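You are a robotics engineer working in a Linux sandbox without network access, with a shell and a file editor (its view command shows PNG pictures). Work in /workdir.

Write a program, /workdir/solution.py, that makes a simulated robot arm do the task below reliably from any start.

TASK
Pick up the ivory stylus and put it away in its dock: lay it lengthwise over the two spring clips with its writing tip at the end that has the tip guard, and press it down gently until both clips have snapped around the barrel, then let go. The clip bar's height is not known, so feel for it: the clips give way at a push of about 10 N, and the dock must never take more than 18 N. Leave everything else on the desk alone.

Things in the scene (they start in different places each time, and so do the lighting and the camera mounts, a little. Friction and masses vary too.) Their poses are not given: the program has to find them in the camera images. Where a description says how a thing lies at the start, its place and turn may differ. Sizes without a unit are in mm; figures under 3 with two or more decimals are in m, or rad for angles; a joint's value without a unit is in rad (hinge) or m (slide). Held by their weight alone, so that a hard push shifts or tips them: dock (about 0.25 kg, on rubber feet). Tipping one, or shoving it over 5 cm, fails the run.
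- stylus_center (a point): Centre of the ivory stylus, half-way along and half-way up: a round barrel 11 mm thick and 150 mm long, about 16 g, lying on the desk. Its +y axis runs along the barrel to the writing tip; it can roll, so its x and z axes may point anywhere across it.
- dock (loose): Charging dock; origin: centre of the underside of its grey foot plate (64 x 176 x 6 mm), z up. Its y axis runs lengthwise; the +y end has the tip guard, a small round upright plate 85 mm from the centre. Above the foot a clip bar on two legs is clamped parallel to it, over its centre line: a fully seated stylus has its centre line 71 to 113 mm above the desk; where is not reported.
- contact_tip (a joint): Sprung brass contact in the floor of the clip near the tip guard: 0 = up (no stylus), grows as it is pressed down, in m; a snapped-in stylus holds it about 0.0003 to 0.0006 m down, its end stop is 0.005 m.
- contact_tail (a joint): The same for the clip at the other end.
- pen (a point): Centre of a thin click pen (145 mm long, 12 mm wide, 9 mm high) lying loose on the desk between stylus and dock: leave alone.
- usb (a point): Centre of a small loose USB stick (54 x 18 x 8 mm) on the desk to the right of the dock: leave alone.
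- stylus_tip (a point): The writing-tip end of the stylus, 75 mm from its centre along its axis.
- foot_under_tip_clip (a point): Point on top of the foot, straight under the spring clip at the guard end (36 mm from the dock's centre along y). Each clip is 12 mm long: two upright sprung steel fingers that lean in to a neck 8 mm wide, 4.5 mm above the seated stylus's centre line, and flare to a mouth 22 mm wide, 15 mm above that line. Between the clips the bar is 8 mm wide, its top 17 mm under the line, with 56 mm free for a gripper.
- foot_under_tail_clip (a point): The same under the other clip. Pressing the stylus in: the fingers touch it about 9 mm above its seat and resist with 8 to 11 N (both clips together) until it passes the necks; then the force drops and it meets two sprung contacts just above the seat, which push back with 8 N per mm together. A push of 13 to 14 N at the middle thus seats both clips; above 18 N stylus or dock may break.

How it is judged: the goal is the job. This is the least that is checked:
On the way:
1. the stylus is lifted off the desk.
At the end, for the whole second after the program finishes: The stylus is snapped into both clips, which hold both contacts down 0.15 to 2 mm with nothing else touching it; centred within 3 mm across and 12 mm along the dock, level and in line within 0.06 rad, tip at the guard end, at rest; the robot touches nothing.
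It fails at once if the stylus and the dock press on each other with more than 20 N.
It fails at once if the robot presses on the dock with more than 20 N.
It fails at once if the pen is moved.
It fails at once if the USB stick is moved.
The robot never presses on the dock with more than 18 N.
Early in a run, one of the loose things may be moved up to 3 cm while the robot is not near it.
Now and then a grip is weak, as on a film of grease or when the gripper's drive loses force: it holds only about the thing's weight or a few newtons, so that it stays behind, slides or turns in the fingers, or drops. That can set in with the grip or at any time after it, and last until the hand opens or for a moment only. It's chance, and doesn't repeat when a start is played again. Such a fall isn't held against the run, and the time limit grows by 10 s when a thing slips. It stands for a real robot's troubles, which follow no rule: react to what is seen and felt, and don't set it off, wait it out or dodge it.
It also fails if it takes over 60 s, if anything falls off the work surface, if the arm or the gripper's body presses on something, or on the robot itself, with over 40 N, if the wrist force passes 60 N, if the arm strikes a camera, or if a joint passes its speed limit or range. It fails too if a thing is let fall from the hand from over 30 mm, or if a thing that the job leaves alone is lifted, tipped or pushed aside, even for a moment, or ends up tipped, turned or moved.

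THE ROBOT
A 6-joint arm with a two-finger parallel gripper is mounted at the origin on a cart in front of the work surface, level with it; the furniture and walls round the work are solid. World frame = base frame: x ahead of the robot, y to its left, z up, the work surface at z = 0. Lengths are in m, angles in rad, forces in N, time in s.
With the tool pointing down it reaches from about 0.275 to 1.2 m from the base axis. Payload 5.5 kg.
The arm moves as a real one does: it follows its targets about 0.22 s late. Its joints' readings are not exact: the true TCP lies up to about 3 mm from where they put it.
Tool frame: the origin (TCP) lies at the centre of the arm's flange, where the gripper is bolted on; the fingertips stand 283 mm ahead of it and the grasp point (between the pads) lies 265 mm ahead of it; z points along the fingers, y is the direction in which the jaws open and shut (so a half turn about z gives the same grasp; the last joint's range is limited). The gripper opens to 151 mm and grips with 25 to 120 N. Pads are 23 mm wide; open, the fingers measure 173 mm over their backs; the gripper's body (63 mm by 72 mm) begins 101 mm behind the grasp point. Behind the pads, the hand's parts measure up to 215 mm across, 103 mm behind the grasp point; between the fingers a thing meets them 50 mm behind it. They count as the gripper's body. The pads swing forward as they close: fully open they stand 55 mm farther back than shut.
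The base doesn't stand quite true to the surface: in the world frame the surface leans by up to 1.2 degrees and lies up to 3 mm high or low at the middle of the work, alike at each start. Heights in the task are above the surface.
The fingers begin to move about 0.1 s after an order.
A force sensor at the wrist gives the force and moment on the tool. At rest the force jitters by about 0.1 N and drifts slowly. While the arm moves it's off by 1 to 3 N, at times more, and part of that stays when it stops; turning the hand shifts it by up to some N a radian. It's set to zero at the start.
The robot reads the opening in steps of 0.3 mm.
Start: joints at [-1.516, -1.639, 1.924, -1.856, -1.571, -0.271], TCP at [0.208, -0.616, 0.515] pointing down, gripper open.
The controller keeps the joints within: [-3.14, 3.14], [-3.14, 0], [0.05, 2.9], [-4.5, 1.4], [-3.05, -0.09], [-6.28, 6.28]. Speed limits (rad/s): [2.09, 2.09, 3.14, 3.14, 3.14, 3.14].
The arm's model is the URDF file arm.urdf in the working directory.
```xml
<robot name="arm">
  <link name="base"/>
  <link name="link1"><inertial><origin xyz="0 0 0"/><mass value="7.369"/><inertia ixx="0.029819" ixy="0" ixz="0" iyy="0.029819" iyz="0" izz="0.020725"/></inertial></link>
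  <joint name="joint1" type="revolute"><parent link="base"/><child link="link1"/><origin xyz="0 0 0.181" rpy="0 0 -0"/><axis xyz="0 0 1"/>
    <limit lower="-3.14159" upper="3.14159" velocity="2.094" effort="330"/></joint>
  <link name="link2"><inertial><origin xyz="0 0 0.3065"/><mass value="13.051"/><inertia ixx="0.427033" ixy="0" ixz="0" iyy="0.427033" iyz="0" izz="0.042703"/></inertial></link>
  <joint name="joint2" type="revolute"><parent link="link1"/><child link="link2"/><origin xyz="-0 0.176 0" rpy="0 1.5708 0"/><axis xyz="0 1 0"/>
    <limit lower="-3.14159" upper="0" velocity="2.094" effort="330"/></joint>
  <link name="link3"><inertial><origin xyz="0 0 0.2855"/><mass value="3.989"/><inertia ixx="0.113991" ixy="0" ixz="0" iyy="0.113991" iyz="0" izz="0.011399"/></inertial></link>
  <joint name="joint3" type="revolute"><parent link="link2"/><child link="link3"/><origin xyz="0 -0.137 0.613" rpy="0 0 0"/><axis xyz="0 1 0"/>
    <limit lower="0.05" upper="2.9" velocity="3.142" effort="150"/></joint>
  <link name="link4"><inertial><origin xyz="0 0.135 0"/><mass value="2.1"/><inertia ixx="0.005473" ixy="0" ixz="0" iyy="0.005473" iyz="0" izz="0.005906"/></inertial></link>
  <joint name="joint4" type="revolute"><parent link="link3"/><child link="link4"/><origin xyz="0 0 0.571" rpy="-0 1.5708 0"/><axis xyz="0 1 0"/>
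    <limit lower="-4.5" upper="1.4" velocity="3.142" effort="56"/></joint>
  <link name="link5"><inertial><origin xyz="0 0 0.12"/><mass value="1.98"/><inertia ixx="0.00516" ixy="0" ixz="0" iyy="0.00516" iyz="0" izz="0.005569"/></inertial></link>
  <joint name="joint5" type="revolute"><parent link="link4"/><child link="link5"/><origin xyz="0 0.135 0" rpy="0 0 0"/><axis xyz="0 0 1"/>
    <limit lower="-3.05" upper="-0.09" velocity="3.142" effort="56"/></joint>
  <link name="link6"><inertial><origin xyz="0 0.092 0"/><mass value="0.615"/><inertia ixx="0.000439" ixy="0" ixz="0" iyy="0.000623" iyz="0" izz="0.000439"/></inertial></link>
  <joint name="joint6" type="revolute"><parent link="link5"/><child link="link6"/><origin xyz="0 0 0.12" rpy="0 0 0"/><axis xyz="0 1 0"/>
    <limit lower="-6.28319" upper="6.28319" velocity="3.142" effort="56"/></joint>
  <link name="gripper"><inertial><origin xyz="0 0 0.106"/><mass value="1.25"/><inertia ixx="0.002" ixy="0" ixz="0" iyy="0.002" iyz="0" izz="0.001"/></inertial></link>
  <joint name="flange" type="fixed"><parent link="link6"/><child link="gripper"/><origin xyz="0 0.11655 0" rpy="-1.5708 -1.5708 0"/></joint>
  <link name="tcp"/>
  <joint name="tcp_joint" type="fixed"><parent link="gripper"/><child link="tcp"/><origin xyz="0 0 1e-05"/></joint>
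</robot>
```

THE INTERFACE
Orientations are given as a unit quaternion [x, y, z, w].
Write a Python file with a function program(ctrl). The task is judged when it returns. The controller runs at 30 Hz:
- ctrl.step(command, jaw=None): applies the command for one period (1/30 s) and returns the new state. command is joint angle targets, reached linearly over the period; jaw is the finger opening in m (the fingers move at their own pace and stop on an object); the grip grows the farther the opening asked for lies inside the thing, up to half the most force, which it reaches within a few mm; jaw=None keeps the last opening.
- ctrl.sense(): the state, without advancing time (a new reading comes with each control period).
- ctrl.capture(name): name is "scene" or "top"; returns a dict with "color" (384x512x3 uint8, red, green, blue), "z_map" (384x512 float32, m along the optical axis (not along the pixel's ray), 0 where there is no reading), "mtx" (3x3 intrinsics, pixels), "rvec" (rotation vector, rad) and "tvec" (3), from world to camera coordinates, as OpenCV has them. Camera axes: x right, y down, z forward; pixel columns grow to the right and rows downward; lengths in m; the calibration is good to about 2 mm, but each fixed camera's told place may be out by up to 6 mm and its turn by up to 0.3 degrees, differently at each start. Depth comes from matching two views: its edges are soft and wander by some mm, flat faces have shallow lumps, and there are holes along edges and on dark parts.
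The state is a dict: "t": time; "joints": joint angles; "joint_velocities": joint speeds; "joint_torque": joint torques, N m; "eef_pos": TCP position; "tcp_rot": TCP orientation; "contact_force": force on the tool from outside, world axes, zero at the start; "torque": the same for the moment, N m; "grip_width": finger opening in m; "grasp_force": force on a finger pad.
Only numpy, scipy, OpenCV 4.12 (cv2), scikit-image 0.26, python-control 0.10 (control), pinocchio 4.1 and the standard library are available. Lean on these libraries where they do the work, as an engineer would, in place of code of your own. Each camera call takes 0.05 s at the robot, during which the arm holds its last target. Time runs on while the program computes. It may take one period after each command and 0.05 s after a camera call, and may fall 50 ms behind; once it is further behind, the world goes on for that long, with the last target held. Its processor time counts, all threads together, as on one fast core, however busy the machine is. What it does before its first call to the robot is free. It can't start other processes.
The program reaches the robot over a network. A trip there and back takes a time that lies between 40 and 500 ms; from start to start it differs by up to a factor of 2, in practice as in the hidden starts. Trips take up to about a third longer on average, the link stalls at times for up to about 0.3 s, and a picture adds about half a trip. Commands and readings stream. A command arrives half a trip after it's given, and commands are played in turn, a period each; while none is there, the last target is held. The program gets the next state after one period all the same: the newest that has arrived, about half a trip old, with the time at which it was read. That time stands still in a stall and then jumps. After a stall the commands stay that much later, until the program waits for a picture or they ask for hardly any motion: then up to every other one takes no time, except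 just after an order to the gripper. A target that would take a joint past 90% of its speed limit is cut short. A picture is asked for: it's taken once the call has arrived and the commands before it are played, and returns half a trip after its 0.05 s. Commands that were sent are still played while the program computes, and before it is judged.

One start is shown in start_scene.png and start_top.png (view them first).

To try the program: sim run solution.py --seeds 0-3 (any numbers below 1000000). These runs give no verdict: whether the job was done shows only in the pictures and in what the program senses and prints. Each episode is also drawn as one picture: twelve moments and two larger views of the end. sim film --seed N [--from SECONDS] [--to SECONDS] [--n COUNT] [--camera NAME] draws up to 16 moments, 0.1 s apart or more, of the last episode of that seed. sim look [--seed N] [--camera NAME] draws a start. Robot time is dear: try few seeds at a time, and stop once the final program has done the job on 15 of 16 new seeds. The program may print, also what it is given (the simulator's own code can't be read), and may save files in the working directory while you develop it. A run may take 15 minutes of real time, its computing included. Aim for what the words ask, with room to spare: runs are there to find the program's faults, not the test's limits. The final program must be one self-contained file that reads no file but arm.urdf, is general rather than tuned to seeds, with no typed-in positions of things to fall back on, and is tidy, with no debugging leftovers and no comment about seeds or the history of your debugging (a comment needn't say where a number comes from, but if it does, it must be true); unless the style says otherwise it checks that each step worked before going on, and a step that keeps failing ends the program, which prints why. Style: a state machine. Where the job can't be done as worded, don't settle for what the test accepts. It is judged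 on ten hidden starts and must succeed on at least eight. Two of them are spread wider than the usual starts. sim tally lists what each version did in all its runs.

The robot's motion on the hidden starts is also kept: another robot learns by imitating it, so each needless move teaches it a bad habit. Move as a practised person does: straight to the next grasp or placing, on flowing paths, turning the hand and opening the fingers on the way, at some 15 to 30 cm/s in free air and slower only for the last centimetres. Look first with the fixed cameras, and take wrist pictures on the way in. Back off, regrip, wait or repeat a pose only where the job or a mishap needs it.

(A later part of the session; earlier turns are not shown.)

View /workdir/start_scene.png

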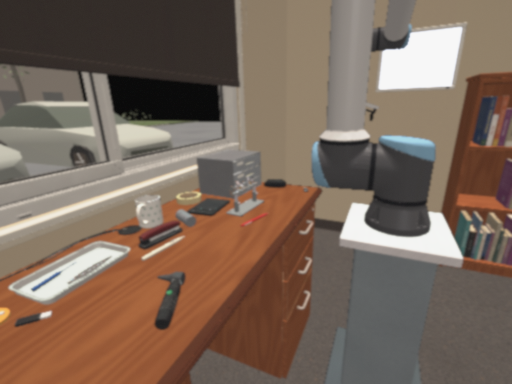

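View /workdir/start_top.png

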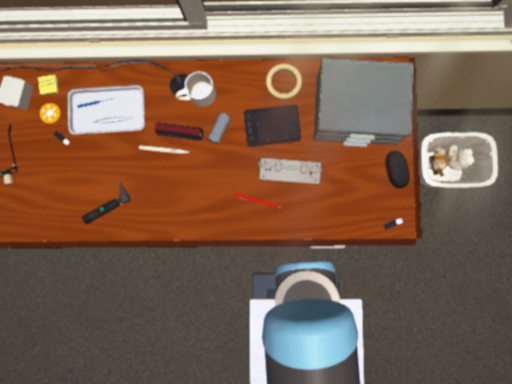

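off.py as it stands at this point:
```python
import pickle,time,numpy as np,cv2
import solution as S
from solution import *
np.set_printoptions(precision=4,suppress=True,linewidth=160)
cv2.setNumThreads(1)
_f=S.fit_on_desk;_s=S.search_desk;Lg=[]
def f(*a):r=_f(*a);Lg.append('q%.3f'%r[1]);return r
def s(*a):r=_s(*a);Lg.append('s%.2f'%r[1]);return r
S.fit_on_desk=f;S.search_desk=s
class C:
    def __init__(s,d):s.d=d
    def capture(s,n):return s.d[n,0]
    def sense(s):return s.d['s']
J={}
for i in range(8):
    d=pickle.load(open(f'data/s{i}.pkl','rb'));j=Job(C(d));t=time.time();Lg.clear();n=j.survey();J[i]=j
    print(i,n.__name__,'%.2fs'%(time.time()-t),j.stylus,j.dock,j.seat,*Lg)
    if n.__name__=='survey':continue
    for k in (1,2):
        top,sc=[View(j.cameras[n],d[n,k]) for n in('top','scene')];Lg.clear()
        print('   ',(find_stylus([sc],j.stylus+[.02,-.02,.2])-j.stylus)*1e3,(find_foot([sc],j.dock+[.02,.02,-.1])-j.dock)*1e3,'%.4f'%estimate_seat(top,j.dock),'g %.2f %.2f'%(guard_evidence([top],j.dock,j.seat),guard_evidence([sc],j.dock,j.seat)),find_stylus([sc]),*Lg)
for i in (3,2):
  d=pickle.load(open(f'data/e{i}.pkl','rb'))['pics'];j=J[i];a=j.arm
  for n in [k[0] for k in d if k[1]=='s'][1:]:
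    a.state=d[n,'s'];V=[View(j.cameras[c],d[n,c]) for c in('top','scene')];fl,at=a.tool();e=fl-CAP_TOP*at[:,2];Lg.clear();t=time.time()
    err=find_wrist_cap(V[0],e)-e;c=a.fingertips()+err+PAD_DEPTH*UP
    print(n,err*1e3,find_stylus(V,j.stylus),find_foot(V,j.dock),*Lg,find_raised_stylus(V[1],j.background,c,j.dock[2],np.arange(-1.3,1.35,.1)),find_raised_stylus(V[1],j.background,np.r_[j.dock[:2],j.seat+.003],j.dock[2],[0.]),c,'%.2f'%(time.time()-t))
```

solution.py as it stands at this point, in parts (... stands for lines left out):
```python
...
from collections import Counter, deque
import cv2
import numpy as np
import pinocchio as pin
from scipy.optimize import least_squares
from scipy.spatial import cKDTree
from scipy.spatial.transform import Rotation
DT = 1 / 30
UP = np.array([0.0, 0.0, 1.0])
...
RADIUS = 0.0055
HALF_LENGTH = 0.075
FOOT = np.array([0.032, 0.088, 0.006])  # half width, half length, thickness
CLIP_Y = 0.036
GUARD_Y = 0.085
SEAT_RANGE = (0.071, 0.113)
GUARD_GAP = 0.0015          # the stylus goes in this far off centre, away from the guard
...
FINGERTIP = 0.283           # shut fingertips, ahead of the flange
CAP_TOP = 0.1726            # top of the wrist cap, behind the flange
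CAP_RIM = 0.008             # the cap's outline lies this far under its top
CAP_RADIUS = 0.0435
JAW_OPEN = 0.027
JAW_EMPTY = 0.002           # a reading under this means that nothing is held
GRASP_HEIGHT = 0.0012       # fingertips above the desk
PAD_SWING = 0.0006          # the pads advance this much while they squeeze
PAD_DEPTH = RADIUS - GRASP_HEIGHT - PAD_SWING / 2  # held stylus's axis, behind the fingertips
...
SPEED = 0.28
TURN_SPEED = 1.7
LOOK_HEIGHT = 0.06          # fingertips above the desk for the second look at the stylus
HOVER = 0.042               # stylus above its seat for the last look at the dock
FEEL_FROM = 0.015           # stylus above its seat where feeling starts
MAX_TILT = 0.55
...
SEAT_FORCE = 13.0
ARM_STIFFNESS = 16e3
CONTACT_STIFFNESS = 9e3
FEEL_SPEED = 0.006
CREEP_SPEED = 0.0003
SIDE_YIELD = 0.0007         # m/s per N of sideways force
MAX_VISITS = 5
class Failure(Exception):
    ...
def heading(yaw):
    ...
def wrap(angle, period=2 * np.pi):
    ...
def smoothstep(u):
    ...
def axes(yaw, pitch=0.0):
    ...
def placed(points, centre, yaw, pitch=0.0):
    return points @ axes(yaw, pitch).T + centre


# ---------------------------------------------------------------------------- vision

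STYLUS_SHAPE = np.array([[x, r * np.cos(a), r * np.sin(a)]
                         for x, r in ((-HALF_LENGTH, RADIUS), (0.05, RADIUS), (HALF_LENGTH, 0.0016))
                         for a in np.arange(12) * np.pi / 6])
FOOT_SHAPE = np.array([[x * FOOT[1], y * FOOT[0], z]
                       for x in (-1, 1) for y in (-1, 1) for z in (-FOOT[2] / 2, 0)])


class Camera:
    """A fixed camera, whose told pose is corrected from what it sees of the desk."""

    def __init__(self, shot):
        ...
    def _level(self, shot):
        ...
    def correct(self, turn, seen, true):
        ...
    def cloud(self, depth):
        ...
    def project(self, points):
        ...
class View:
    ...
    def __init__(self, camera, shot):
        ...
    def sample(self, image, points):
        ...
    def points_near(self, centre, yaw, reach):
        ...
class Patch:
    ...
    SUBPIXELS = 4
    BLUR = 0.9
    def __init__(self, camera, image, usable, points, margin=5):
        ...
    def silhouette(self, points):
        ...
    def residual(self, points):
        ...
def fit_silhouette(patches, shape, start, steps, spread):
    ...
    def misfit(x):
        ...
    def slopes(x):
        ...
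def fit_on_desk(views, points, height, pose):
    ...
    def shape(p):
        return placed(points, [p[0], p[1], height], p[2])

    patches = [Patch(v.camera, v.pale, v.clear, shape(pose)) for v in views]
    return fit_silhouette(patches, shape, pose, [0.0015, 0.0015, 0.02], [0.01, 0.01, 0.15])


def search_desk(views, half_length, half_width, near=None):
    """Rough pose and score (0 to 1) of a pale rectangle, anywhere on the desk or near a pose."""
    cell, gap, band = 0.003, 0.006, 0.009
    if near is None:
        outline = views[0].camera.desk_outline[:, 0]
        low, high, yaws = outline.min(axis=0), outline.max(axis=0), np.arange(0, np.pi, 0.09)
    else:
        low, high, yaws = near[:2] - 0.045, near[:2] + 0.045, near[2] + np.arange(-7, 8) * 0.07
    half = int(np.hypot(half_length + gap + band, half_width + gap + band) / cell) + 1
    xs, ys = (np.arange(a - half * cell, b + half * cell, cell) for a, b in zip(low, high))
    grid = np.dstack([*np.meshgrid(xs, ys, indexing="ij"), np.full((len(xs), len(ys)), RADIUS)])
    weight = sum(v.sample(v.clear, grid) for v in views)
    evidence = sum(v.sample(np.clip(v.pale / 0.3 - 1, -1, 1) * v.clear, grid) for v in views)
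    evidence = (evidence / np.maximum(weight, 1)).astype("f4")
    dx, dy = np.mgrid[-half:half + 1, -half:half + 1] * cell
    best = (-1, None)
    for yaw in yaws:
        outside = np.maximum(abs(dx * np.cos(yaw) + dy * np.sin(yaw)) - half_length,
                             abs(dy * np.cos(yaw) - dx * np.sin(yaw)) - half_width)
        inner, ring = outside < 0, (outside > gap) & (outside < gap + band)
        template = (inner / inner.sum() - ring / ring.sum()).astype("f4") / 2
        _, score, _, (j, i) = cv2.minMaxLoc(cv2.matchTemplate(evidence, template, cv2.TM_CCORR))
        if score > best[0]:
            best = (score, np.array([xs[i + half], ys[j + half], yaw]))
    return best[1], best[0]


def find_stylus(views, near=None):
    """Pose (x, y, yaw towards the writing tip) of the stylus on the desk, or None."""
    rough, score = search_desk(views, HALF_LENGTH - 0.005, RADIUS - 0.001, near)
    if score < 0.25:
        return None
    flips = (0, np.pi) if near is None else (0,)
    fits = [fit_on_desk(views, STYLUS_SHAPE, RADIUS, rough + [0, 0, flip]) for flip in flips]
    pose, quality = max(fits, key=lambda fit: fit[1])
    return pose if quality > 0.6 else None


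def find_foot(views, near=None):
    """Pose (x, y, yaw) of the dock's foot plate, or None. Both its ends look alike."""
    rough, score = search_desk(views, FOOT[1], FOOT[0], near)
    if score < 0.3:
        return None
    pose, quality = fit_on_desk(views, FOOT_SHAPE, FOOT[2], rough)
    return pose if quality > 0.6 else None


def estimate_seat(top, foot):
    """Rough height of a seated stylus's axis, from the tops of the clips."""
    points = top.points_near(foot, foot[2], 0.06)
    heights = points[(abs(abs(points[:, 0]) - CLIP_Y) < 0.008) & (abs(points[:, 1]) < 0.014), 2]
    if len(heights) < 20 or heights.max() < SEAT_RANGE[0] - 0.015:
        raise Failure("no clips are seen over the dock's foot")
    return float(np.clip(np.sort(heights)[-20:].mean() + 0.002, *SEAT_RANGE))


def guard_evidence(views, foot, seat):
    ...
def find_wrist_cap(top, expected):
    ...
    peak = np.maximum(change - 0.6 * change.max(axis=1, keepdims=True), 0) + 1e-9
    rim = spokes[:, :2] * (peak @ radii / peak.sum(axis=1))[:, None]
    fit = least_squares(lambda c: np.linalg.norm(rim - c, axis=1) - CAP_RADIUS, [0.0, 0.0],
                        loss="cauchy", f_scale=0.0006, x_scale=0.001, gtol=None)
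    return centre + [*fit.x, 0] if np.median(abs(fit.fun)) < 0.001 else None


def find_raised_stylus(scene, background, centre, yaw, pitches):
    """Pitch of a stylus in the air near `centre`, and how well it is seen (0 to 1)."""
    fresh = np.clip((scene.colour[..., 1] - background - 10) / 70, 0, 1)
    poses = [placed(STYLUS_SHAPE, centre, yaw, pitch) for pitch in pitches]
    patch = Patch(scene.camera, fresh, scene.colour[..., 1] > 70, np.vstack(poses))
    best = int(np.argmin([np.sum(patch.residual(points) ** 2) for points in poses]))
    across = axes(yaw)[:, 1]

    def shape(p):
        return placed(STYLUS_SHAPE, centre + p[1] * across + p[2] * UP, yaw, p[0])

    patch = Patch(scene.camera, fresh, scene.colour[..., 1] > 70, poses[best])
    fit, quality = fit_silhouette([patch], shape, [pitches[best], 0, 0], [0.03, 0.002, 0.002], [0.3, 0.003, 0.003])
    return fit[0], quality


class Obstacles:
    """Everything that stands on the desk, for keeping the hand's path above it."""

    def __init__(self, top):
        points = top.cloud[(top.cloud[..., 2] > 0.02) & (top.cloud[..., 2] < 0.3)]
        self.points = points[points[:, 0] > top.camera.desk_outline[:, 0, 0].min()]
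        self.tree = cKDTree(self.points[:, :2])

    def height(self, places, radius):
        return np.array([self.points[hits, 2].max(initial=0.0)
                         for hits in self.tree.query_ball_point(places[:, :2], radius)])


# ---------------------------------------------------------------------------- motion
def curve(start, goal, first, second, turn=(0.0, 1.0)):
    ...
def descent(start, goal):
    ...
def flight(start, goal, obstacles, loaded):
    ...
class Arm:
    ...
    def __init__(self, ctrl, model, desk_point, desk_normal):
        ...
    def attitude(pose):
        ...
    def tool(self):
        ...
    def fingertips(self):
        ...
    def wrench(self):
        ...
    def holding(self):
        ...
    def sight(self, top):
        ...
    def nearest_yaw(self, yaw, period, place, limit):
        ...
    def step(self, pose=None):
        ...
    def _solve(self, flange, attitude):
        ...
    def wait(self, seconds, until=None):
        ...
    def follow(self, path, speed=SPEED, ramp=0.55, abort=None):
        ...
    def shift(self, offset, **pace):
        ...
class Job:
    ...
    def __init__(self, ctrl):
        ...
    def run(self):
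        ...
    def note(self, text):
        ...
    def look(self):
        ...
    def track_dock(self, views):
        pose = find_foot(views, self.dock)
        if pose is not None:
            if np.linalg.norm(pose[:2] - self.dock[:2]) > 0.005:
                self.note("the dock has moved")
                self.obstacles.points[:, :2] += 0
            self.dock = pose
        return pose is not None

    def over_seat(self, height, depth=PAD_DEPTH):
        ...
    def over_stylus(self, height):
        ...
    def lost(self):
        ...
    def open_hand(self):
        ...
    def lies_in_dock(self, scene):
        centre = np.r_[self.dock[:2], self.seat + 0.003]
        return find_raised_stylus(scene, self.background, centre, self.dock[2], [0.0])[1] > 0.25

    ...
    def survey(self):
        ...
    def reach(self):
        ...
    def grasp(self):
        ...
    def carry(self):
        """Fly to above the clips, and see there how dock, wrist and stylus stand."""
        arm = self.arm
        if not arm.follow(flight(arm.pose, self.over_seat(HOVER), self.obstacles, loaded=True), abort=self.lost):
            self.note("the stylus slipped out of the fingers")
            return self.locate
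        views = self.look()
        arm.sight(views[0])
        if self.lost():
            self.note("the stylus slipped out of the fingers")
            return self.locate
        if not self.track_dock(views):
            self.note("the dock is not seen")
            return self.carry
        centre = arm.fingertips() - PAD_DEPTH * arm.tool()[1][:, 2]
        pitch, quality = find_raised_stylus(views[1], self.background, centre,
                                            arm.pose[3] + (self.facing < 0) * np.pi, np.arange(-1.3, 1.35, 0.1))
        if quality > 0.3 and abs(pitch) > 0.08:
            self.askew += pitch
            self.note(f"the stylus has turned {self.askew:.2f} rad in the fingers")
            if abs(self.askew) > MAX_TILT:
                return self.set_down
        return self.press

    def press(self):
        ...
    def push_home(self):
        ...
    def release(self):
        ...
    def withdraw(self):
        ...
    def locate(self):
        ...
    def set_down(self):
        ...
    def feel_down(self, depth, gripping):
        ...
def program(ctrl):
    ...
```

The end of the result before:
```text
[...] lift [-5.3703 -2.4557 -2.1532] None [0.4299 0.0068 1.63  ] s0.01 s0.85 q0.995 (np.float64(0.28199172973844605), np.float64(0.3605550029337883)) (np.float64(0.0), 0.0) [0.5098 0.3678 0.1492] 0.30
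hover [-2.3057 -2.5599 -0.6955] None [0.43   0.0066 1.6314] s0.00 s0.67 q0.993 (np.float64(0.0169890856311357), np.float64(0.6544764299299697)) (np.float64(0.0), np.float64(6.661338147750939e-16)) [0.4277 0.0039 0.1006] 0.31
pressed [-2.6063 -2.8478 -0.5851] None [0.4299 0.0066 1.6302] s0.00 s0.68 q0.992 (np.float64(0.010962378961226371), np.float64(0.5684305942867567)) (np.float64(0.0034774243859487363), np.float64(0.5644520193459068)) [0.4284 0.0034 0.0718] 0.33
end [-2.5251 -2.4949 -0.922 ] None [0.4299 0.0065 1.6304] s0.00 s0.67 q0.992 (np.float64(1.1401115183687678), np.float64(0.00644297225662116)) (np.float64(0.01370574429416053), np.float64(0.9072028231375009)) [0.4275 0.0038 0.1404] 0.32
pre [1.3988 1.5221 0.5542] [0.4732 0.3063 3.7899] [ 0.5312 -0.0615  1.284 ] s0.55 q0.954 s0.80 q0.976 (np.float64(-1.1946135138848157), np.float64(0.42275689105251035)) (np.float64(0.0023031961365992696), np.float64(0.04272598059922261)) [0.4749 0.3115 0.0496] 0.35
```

```bash
cd /workdir; python - <<'E'
s=open('solution.py').read()
a=s.index('def search_desk');b=s.index('def estimate_seat')
s=s[:a]+'''def search_desk(views, half_length, half_width, near=None):
    """Up to three rough poses of a pale rectangle, anywhere on the desk or near a given pose."""
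    cell, gap, band = 0.004, 0.007, 0.009
    if near is None:
        outline = views[0].camera.desk_outline[:, 0]
        low, high, yaws = outline.min(axis=0), outline.max(axis=0), np.arange(0, np.pi, 0.1)
    else:
        low, high, yaws = near[:2] - 0.045, near[:2] + 0.049, near[2] + np.arange(-7, 8) * 0.08
    half = int(np.hypot(half_length + gap + band, half_width + gap + band) / cell) + 1
    xs, ys = (np.arange(a - half * cell, b + half * cell, cell) for a, b in zip(low, high))
    grid = np.dstack([*np.meshgrid(xs, ys, indexing="ij"), np.full((len(xs), len(ys)), RADIUS)])
    weight = sum(v.sample(v.clear, grid) for v in views)
    evidence = sum(v.sample(np.clip(v.pale / 0.3 - 1, -1, 1) * v.clear, grid) for v in views)
    evidence = (evidence / np.maximum(weight, 1)).astype("f4")
    dx, dy = np.mgrid[-half:half + 1, -half:half + 1] * cell
    scores = []
    for yaw in yaws:
        outside = np.maximum(abs(dx * np.cos(yaw) + dy * np.sin(yaw)) - half_length,
                             abs(dy * np.cos(yaw) - dx * np.sin(yaw)) - half_width)
        inner, ring = outside < 0, (outside > gap) & (outside < gap + band)
        template = (inner / inner.sum() - ring / ring.sum()).astype("f4") / 2
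        scores.append(cv2.matchTemplate(evidence, template, cv2.TM_CCORR))
    scores = np.array(scores)
    enough = max(0.25, 0.7 * scores.max())
    poses = []
    while len(poses) < 3 and scores.max() > enough:
        k, i, j = np.unravel_index(scores.argmax(), scores.shape)
        poses.append(np.array([xs[i + half], ys[j + half], yaws[k]]))
        scores[:, max(i - 15, 0):i + 16, max(j - 15, 0):j + 17] = 0
    return poses


def best_fit(views, points, height, guesses):
    fits = [fit_on_desk(views, points, height, guess) for guess in guesses]
    pose, quality = max(fits, key=lambda fit: fit[1], default=(None, 0))
    return pose if quality > 0.7 else None


def find_stylus(views, near=None):
    """Pose (x, y, yaw towards the writing tip) of the stylus on the desk, or None."""
    guesses = search_desk(views, HALF_LENGTH - 0.005, RADIUS - 0.001, near)
    if near is None:
        guesses += [guess + [0, 0, np.pi] for guess in guesses]
    return best_fit(views, STYLUS_SHAPE, RADIUS, guesses)


def find_foot(views, near=None):
    """Pose (x, y, yaw) of the dock's foot plate, or None. Both its ends look alike."""
    return best_fit(views, FOOT_SHAPE, FOOT[2], search_desk(views, FOOT[1], FOOT[0], near))


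'''+s[b:]
s=s.replace('''FOOT_SHAPE = np.array([[x * FOOT[1], y * FOOT[0], z]
                       for x in (-1, 1) for y in (-1, 1) for z in (-FOOT[2] / 2, 0)])''','''FOOT_SHAPE = np.array([[x * FOOT[1], y * FOOT[0], 0] for x in (-1, 1) for y in (-1, 1)])''')
s=s.replace('''                self.obstacles.points[:, :2] += 0
''','''                self.obstacles.add_dock(pose, self.seat)
''')
s=s.replace('''    def height(self, places, radius):''','''    def add_dock(self, pose, seat):
        ridge = np.r_[pose[:2], seat + 0.01] + np.outer(np.linspace(-GUARD_Y, GUARD_Y, 18), heading(pose[2]))
        self.points = np.vstack([self.points, ridge])
        self.tree = cKDTree(self.points[:, :2])

    def height(self, places, radius):''')
s=s.replace(".mean() + 0.002, *SEAT",".mean(), *SEAT")
open('solution.py','w').write(s)
s=open('off.py').read().replace("Lg.append('s%.2f'%r[1])","Lg.append('n%d'%len(r))");open('off.py','w').write(s)
E
cat > wrap.py <<'E'


# ---- test harness
import pickle as _pk, time as _tm
_program = program
class _Rec:
    def __init__(s,c): s.c=c; s.log=[]; s.pics=[]; s.job=None; s.ph=''; s.notes=[]
    def sense(s): return s.c.sense()
    def capture(s,n):
        r=s.c.capture(n); s.pics.append((n,s.ph,r,s.c.sense())); return r
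    def step(s,q,jaw=None):
        jaw=s.hook(jaw)
        r=s.c.step(q,jaw); a=s.job.arm; a.state=r
        s.log.append(dict(r,ph=s.ph,pose=a.pose.copy(),tip=a.fingertips(),w=a.wrench(),jaw=jaw,q=np.array(q),seat=s.job.seat,dock=s.job.dock.copy())); return r
    def hook(s,jaw): return jaw
def program(ctrl):
    rec=_Rec(ctrl); job=Job(rec); rec.job=job; note=job.note
    def n(t):
        if hasattr(job,t): rec.ph=t
        rec.notes.append(t); note(t)
    job.note=n
    g=globals(); _r=find_raised_stylus
    def fr(*a):
        r=_r(*a); print('        raised %.3f q%.2f'%r); return r
    g['find_raised_stylus']=fr
    _s=Arm.sight
    def sg(a,t):
        p=a.pose.copy(); r=_s(a,t); print('        sight',r,np.round((a.pose-p)[:3]*1e3,1),'stylus',np.round(job.stylus,3),'dock',np.round(job.dock,3),'seat %.4f'%job.seat); return r
    Arm.sight=sg
    #HOOK
    try: job.run()
    except Failure as e: print('Stopped',e)
    finally:
        g['find_raised_stylus']=_r; Arm.sight=_s
        name='data/r%d.pkl'%(_tm.time()*1000%1e9); _pk.dump(dict(log=rec.log,pics=rec.pics,notes=rec.notes),open(name,'wb')); print('FILE',name)
E
cat > go.sh <<'E'
#!/bin/bash
# go.sh seeds [hookfile]
cat solution.py wrap.py > dev.py
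[ -n "$2" ] && sed -i "/#HOOK/r $2" dev.py
sim run dev.py --seeds $1 > out.txt; cat out.txt
awk '/^seed [0-9]+:/{s=$2; sub(":","",s)} /FILE/{system("mv "$2" data/run"s".pkl")}' out.txt
E
chmod +x go.sh; OMP_NUM_THREADS=1 python off.py
```

```text
0 reach 0.56s [0.5372 0.2922 1.0591] [ 0.4382 -0.0528  1.2285] 0.1081856846809387 n2 q0.994 q0.499 q0.966 q0.507 n3 q0.998 q0.394 q0.629 n1 q0.991 n1 q0.983
    [-0.8624 -7.7568 20.9085] [-0.1455  0.1939 26.8628] 0.1090 g 0.49 0.84 [0.5363 0.2844 1.0803] n1 q0.990 n1 q0.983 n3 q0.990 q0.408 q0.528 q0.967 q0.368 q0.545
    [-0.8604 -7.7759 21.1356] [-0.1149  0.1724 26.6745] 0.1101 g 0.55 0.74 [0.5363 0.2844 1.0804] n1 q0.990 n1 q0.984 n3 q0.990 q0.530 q0.435 q0.967 q0.547 q0.383
1 reach 0.71s [0.3867 0.3407 6.1151] [0.4738 0.0223 1.8836] 0.08831965923309326 n2 q0.969 q0.630 q0.992 q0.614 n3 q0.997 q0.375 q0.724 n1 q0.981 n1 q0.985
    [  2.7664 -10.0411   6.5762] [ 0.0228 -0.0111  7.7097] 0.0866 g 0.65 0.55 [0.3894 0.3306 6.1217] n1 q0.981 n1 q0.985 n2 q0.963 q0.673 q0.981 q0.670
    [  2.7802 -10.0843   6.3992] [-0.0237  0.0312  7.1977] 0.0864 g 0.65 0.40 [0.3894 0.3306 6.1215] n1 q0.981 n1 q0.985 n2 q0.963 q0.635 q0.981 q0.635
2 reach 0.60s [0.4735 0.3101 3.7963] [ 0.5215 -0.0886  1.2844] 0.09794533848762513 n1 q0.967 q0.991 n3 q0.998 q0.377 q0.745 n1 q0.985 n1 q0.955
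    [ 1.2229 -9.7565  5.8749] [-0.1019  0.2544 10.3369] 0.0986 g 0.85 0.68 [0.4747 0.3004 3.8022] n1 q0.985 n1 q0.952 n3 q0.956 q0.454 q0.497 q0.985 q0.422 q0.528
    [ 1.1233 -9.7785  5.8464] [0.0382 0.0552 7.7946] 0.0977 g 0.63 0.67 [0.4746 0.3004 3.8023] n1 q0.985 n1 q0.950 n3 q0.956 q0.459 q0.498 q0.985 q0.428 q0.527
3 reach 0.86s [0.5151 0.371  0.5797] [0.4298 0.0067 1.6296] 0.07725194096565245 n2 q0.994 q0.707 q0.969 q0.728 n3 q0.996 q0.354 q0.698 n1 q0.985 n1 q0.985
    [-1.4194 -6.5312 17.4948] [ 0.0641 -0.1299  5.5576] 0.0767 g 0.82 0.56 [0.5137 0.3645 0.5976] n1 q0.986 n1 q0.984 n3 q0.985 q0.306 q0.504 q0.962 q0.281 q0.479
    [-1.4407 -6.5186 18.1099] [ 0.0533 -0.2707  5.1979] 0.0782 g 0.79 0.62 [0.5137 0.3645 0.5979] n1 q0.985 n1 q0.984 n3 q0.985 q0.296 q0.493 q0.962 q0.279 q0.468
4 reach 0.53s [0.52   0.4641 3.1356] [0.5009 0.0907 1.2728] 0.10060278177261353 n1 q0.988 q0.969 n3 q0.997 q0.333 q0.725 n1 q0.980 n1 q0.979
    [-0.4081 -6.4222  2.5709] [-0.0218  0.1418 17.4703] 0.0990 g 0.70 0.79 [0.5195 0.4577 3.138 ] n1 q0.981 n1 q0.975 n1 q0.981 q0.965
    [-0.4042 -6.4315  2.4058] [-0.034   0.0192 17.2112] 0.0995 g 0.66 0.87 [0.5196 0.4577 3.138 ] n1 q0.981 n1 q0.980 n1 q0.981 q0.966
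5 reach 0.64s [0.4746 0.3661 4.6103] [ 0.5076 -0.0461  1.4151] 0.07532078623771668 n1 q0.959 q0.989 n3 q0.996 q0.390 q0.580 n1 q0.979 n1 q0.975
    [  0.9038 -11.0253   5.9434] [-0.145  -0.1413 10.0765] 0.0764 g 0.80 0.37 [0.4755 0.3549 4.616 ] n1 q0.979 n1 q0.974 n1 q0.960 q0.979
    [  0.9197 -11.2549   5.6472] [-0.2968 -0.2888 18.8275] 0.0744 g 0.81 0.32 [0.4755 0.3548 4.6162] n1 q0.979 n1 q0.968 n1 q0.959 q0.979
6 reach 0.53s [0.4946 0.4056 2.123 ] [ 0.4583 -0.0225  1.4866] 0.113 n1 q0.991 q0.969 n3 q0.994 q0.367 q0.607 n1 q0.985 n1 q0.982
    [-0.6701 -7.3916 13.1229] [ 0.0644 -0.21   12.563 ] 0.1130 g 0.71 0.45 [0.4939 0.3983 2.136 ] n1 q0.985 n1 q0.982 n1 q0.985 q0.975
    [-0.5874 -7.5436 13.4779] [ 0.0159 -0.0512 13.1754] 0.1130 g 0.62 0.61 [0.494  0.398  2.1355] n1 q0.985 n1 q0.982 n1 q0.985 q0.975
7 reach 0.73s [0.4493 0.2082 2.5644] [0.4831 0.0171 1.3818] 0.08603680729866028 n1 q0.991 q0.973 n3 q0.997 q0.359 q0.723 n1 q0.987 n1 q0.969
    [ 1.588  -7.8955 -4.1766] [ 0.017   0.0166 15.6595] 0.0852 g 0.66 0.47 [0.451  0.2003 2.5606] n1 q0.984 n1 q0.974 n1 q0.983 q0.978
    [ 1.6492 -7.9577 -3.7906] [ 0.043   0.2564 16.9467] 0.0851 g 0.67 0.54 [0.4511 0.2003 2.5598] n1 q0.984 n1 q0.974 n1 q0.983 q0.979
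pre [-5.0007 -2.7152 -1.7174] [0.4939 0.3649 0.5975] [0.4298 0.0067 1.6302] n1 q0.979 n1 q0.994 (np.float64(-1.1161405744582746), np.float64(0.1356252728977797)) (np.float64(0.0), 0.0) [0.5101 0.3679 0.0497] 0.15
down [-4.6261 -2.6391 -1.8513] [0.4946 0.3647 0.5942] [0.4298 0.0067 1.6302] n1 q0.882 n1 q0.994 (np.float64(0.4357309503213683), np.float64(0.48316895396201154)) (np.float64(0.0), 0.0) [0.5105 0.3681 0.0034] 0.14
grip [-4.7543 -2.499  -1.6315] [0.5021 0.3528 0.603 ] [0.4298 0.0068 1.6302] n1 q0.868 n1 q0.994 (np.float64(-1.0121315271798106), np.float64(0.07053474383300395)) (np.float64(0.0), 0.0) [0.5111 0.3685 0.0043] 0.15
lift [-5.3703 -2.4557 -2.1532] None [0.4298 0.0068 1.63  ] n0 n1 q0.994 (np.float64(0.2746553830929135), np.float64(0.39846995274469277)) (np.float64(0.0), 0.0) [0.5098 0.3678 0.1492] 0.16
hover [-2.3057 -2.5599 -0.6955] None [0.43   0.0065 1.6322] n0 n1 q0.989 (np.float64(0.16998444857596856), np.float64(0.5017884320361504)) (np.float64(0.0), np.float64(0.0)) [0.4277 0.0039 0.1006] 0.17
pressed [-2.6063 -2.8478 -0.5851] None [0.4299 0.0065 1.631 ] n0 n1 q0.990 (np.float64(0.009072040177895924), np.float64(0.5731451840652451)) (np.float64(0.00669988176467137), np.float64(0.5721992697972309)) [0.4284 0.0034 0.0718] 0.19
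end [-2.5251 -2.4949 -0.922 ] None [0.4299 0.0065 1.6307] n0 n1 q0.989 (np.float64(1.119576082420755), np.float64(0.0070481663574532005)) (np.float64(0.009519444283224524), np.float64(0.9014848092981581)) [0.4275 0.0038 0.1404] 0.23
pre [1.3988 1.5221 0.5542] [0.4746 0.3005 3.8009] [ 0.5309 -0.0614  1.2838] n1 q0.914 n1 q0.976 (np.float64(-1.171486301876766), np.float64(0.3538582065099479)) (np.float64(0.054137371983885414), np.float64(0.05707628890134964)) [0.4749 0.3115 0.0496] 0.30
```

```bash
cd /workdir; python - <<'E'
s=open('solution.py').read()
s=s.replace('''[[x * FOOT[1], y * FOOT[0], 0] for x in (-1, 1) for y in (-1, 1)])''','''[[x * FOOT[1], y * FOOT[0], z * FOOT[2]]
                       for x in (-1, 1) for y in (-1, 1) for z in (-1, 0)])''')
s=s.replace("quality > 0.7 else","quality > 0.8 else").replace("quality > 0.3 and abs(pitch) > 0.08","quality > 0.5 and abs(pitch) > 0.2")
open('solution.py','w').write(s)
E
OMP_NUM_THREADS=1 python off.py | grep '^    ' | cut -c1-75; ./go.sh 0-3
```

```text
    [0.1802 0.6903 7.648 ] [-0.0805 -0.1289 16.3208] 0.1090 g 0.49 0.80 [0.
    [0.1609 0.6407 7.6773] [-0.148  -0.08   15.3895] 0.1101 g 0.53 0.73 [0.
    [-0.3363  1.2677  2.3644] [ 0.0402 -0.0084  5.449 ] 0.0866 g 0.64 0.69 
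    [-0.3308  1.2463  2.1893] [ 0.0539 -0.0136  5.7468] 0.0864 g 0.64 0.50 
    [-0.0582 -0.1938 -0.5191] [ 0.0663  0.0009 -0.0827] 0.0986 g 0.86 0.73 
    [-0.0121 -0.1671 -0.3027] [-0.068   0.0634  3.911 ] 0.0977 g 0.65 0.72 
    [0.5289 2.164  0.9132] [-0.0626  0.1399  2.7191] 0.0767 g 0.81 0.63 [0.
    [0.5284 2.214  0.9881] [-0.092   0.0949  2.7341] 0.0782 g 0.79 0.67 [0.
    [ 0.0443  1.8977 -8.9037] [0.0413 0.3481 4.4648] 0.0990 g 0.69 0.68 [0.
    [ 0.0858  1.8965 -9.0174] [-0.0145  0.0467  4.3119] 0.0995 g 0.65 0.80 
    [ 0.0682 -0.6038 -1.0954] [0.0697 0.3054 6.9453] 0.0764 g 0.78 0.51 [0.
    [ 0.0429 -0.6355 -1.4982] [0.1316 0.1058 6.7209] 0.0744 g 0.80 0.47 [0.
    [0.1665 1.8455 2.6949] [ 0.0149 -0.3337 10.0113] 0.1130 g 0.70 0.44 [0.
    [0.1789 1.8276 2.7515] [-0.0528 -0.1594 10.938 ] 0.1130 g 0.61 0.63 [0.
    [ -0.6489   1.8767 -13.8622] [ 0.0757 -0.2063  7.8105] 0.0852 g 0.65 0.
    [ -0.4917   1.7756 -13.511 ] [ 0.131  -0.2437  7.3183] 0.0851 g 0.66 0.
seed 0: ran (22.28 s, 0.48 s of it while the program computed)
  peaks (forces smoothed over 0.04 s; joint_speed as a share of its limit): {'wrist_N': 13.23, 'joint_speed': 0.33}
  printed:
      0.0 s  survey
      0.8 s  reach
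            sight True [ 2.  -0.6  0.2] stylus [0.537 0.292 1.059] dock [ 0.438 -0.053  1.228] seat 0.1082
      5.5 s  grasp
      7.1 s  carry
            sight True [ 0.1  2.2 -1. ] stylus [0.547 0.306 1.065] dock [ 0.438 -0.053  1.229] seat 0.1082
            raised -0.000 q0.62
      9.8 s  press
     19.5 s  press: seated
     19.5 s  release
     19.8 s  withdraw
            raised -0.008 q0.68
     20.9 s  the stylus is seated in its dock
    FILE data/r219133736.pkl
seed 1: ran (59.91 s, 0.82 s of it while the program computed)
  peaks (forces smoothed over 0.04 s; joint_speed as a share of its limit): {'wrist_N': 13.88, 'joint_speed': 0.55}
  printed:
      0.0 s  survey
      0.7 s  reach
            sight True [-7.1  6.2 -5.9] stylus [0.387 0.341 6.115] dock [0.474 0.022 1.883] seat 0.0883
      5.5 s  grasp
      7.2 s  carry
            sight True [ 1.2  2.  -0.5] stylus [0.377 0.323 6.111] dock [0.474 0.022 1.883] seat 0.0883
            raised 0.076 q0.61
     10.3 s  press
     18.2 s  press: uneven
     18.2 s  push_home
     26.9 s  push: uneven
     26.9 s  locate
            raised 0.062 q0.91
     28.9 s  push_home
     37.0 s  push: uneven
     37.0 s  locate
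            raised 0.070 q0.90
     39.1 s  push_home
     47.2 s  push: uneven
     47.2 s  locate
            raised 0.056 q0.92
     49.2 s  push_home
     57.3 s  push: firm
     57.3 s  withdraw
            raised 0.057 q0.92
     58.5 s  the stylus is seated in its dock
    FILE data/r219208803.pkl
seed 2: ran (27.54 s, 0.52 s of it while the program computed)
  peaks (forces smoothed over 0.04 s; joint_speed as a share of its limit): {'wrist_N': 18.64, 'joint_speed': 0.35}
  printed:
      0.0 s  survey
      1.0 s  reach
            sight True [1.4 1.  0.8] stylus [0.473 0.31  3.796] dock [ 0.522 -0.089  1.284] seat 0.0979
      5.9 s  the dock has moved
      5.9 s  grasp
      7.5 s  carry
            sight True [-0.8  4.2 -1. ] stylus [0.473 0.31  3.796] dock [ 0.531 -0.062  1.284] seat 0.0979
            raised 0.007 q0.64
     11.1 s  press
     13.9 s  press: firm
     13.9 s  push_home
     25.0 s  push: seated
     25.0 s  withdraw
            raised -0.012 q0.65
     26.1 s  the stylus is seated in its dock
    FILE data/r219114994.pkl
seed 3: ran (21.82 s, 0.29 s of it while the program computed)
  peaks (forces smoothed over 0.04 s; joint_speed as a share of its limit): {'wrist_N': 14.02, 'joint_speed': 0.44}
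  printed:
      0.0 s  survey
      0.7 s  reach
            sight True [-5.3 -3.3 -1.6] stylus [0.515 0.371 0.58 ] dock [0.43  0.007 1.63 ] seat 0.0773
      5.9 s  grasp
      7.5 s  carry
            sight True [3.2 1.4 1. ] stylus [0.496 0.374 0.58 ] dock [0.43  0.007 1.63 ] seat 0.0773
            raised -0.008 q0.60
     10.5 s  press
     18.9 s  press: seated
     18.9 s  release
     19.3 s  withdraw
            raised 0.004 q0.90
     20.4 s  the stylus is seated in its dock
    FILE data/r219107262.pkl
seed 0 drawn, picture: /workdir/pics/film_14_0.png
seed 1 drawn, picture: /workdir/pics/film_14_1.png
seed 2 drawn, picture: /workdir/pics/film_14_2.png
seed 3 drawn, picture: /workdir/pics/film_14_3.png
4 run
```

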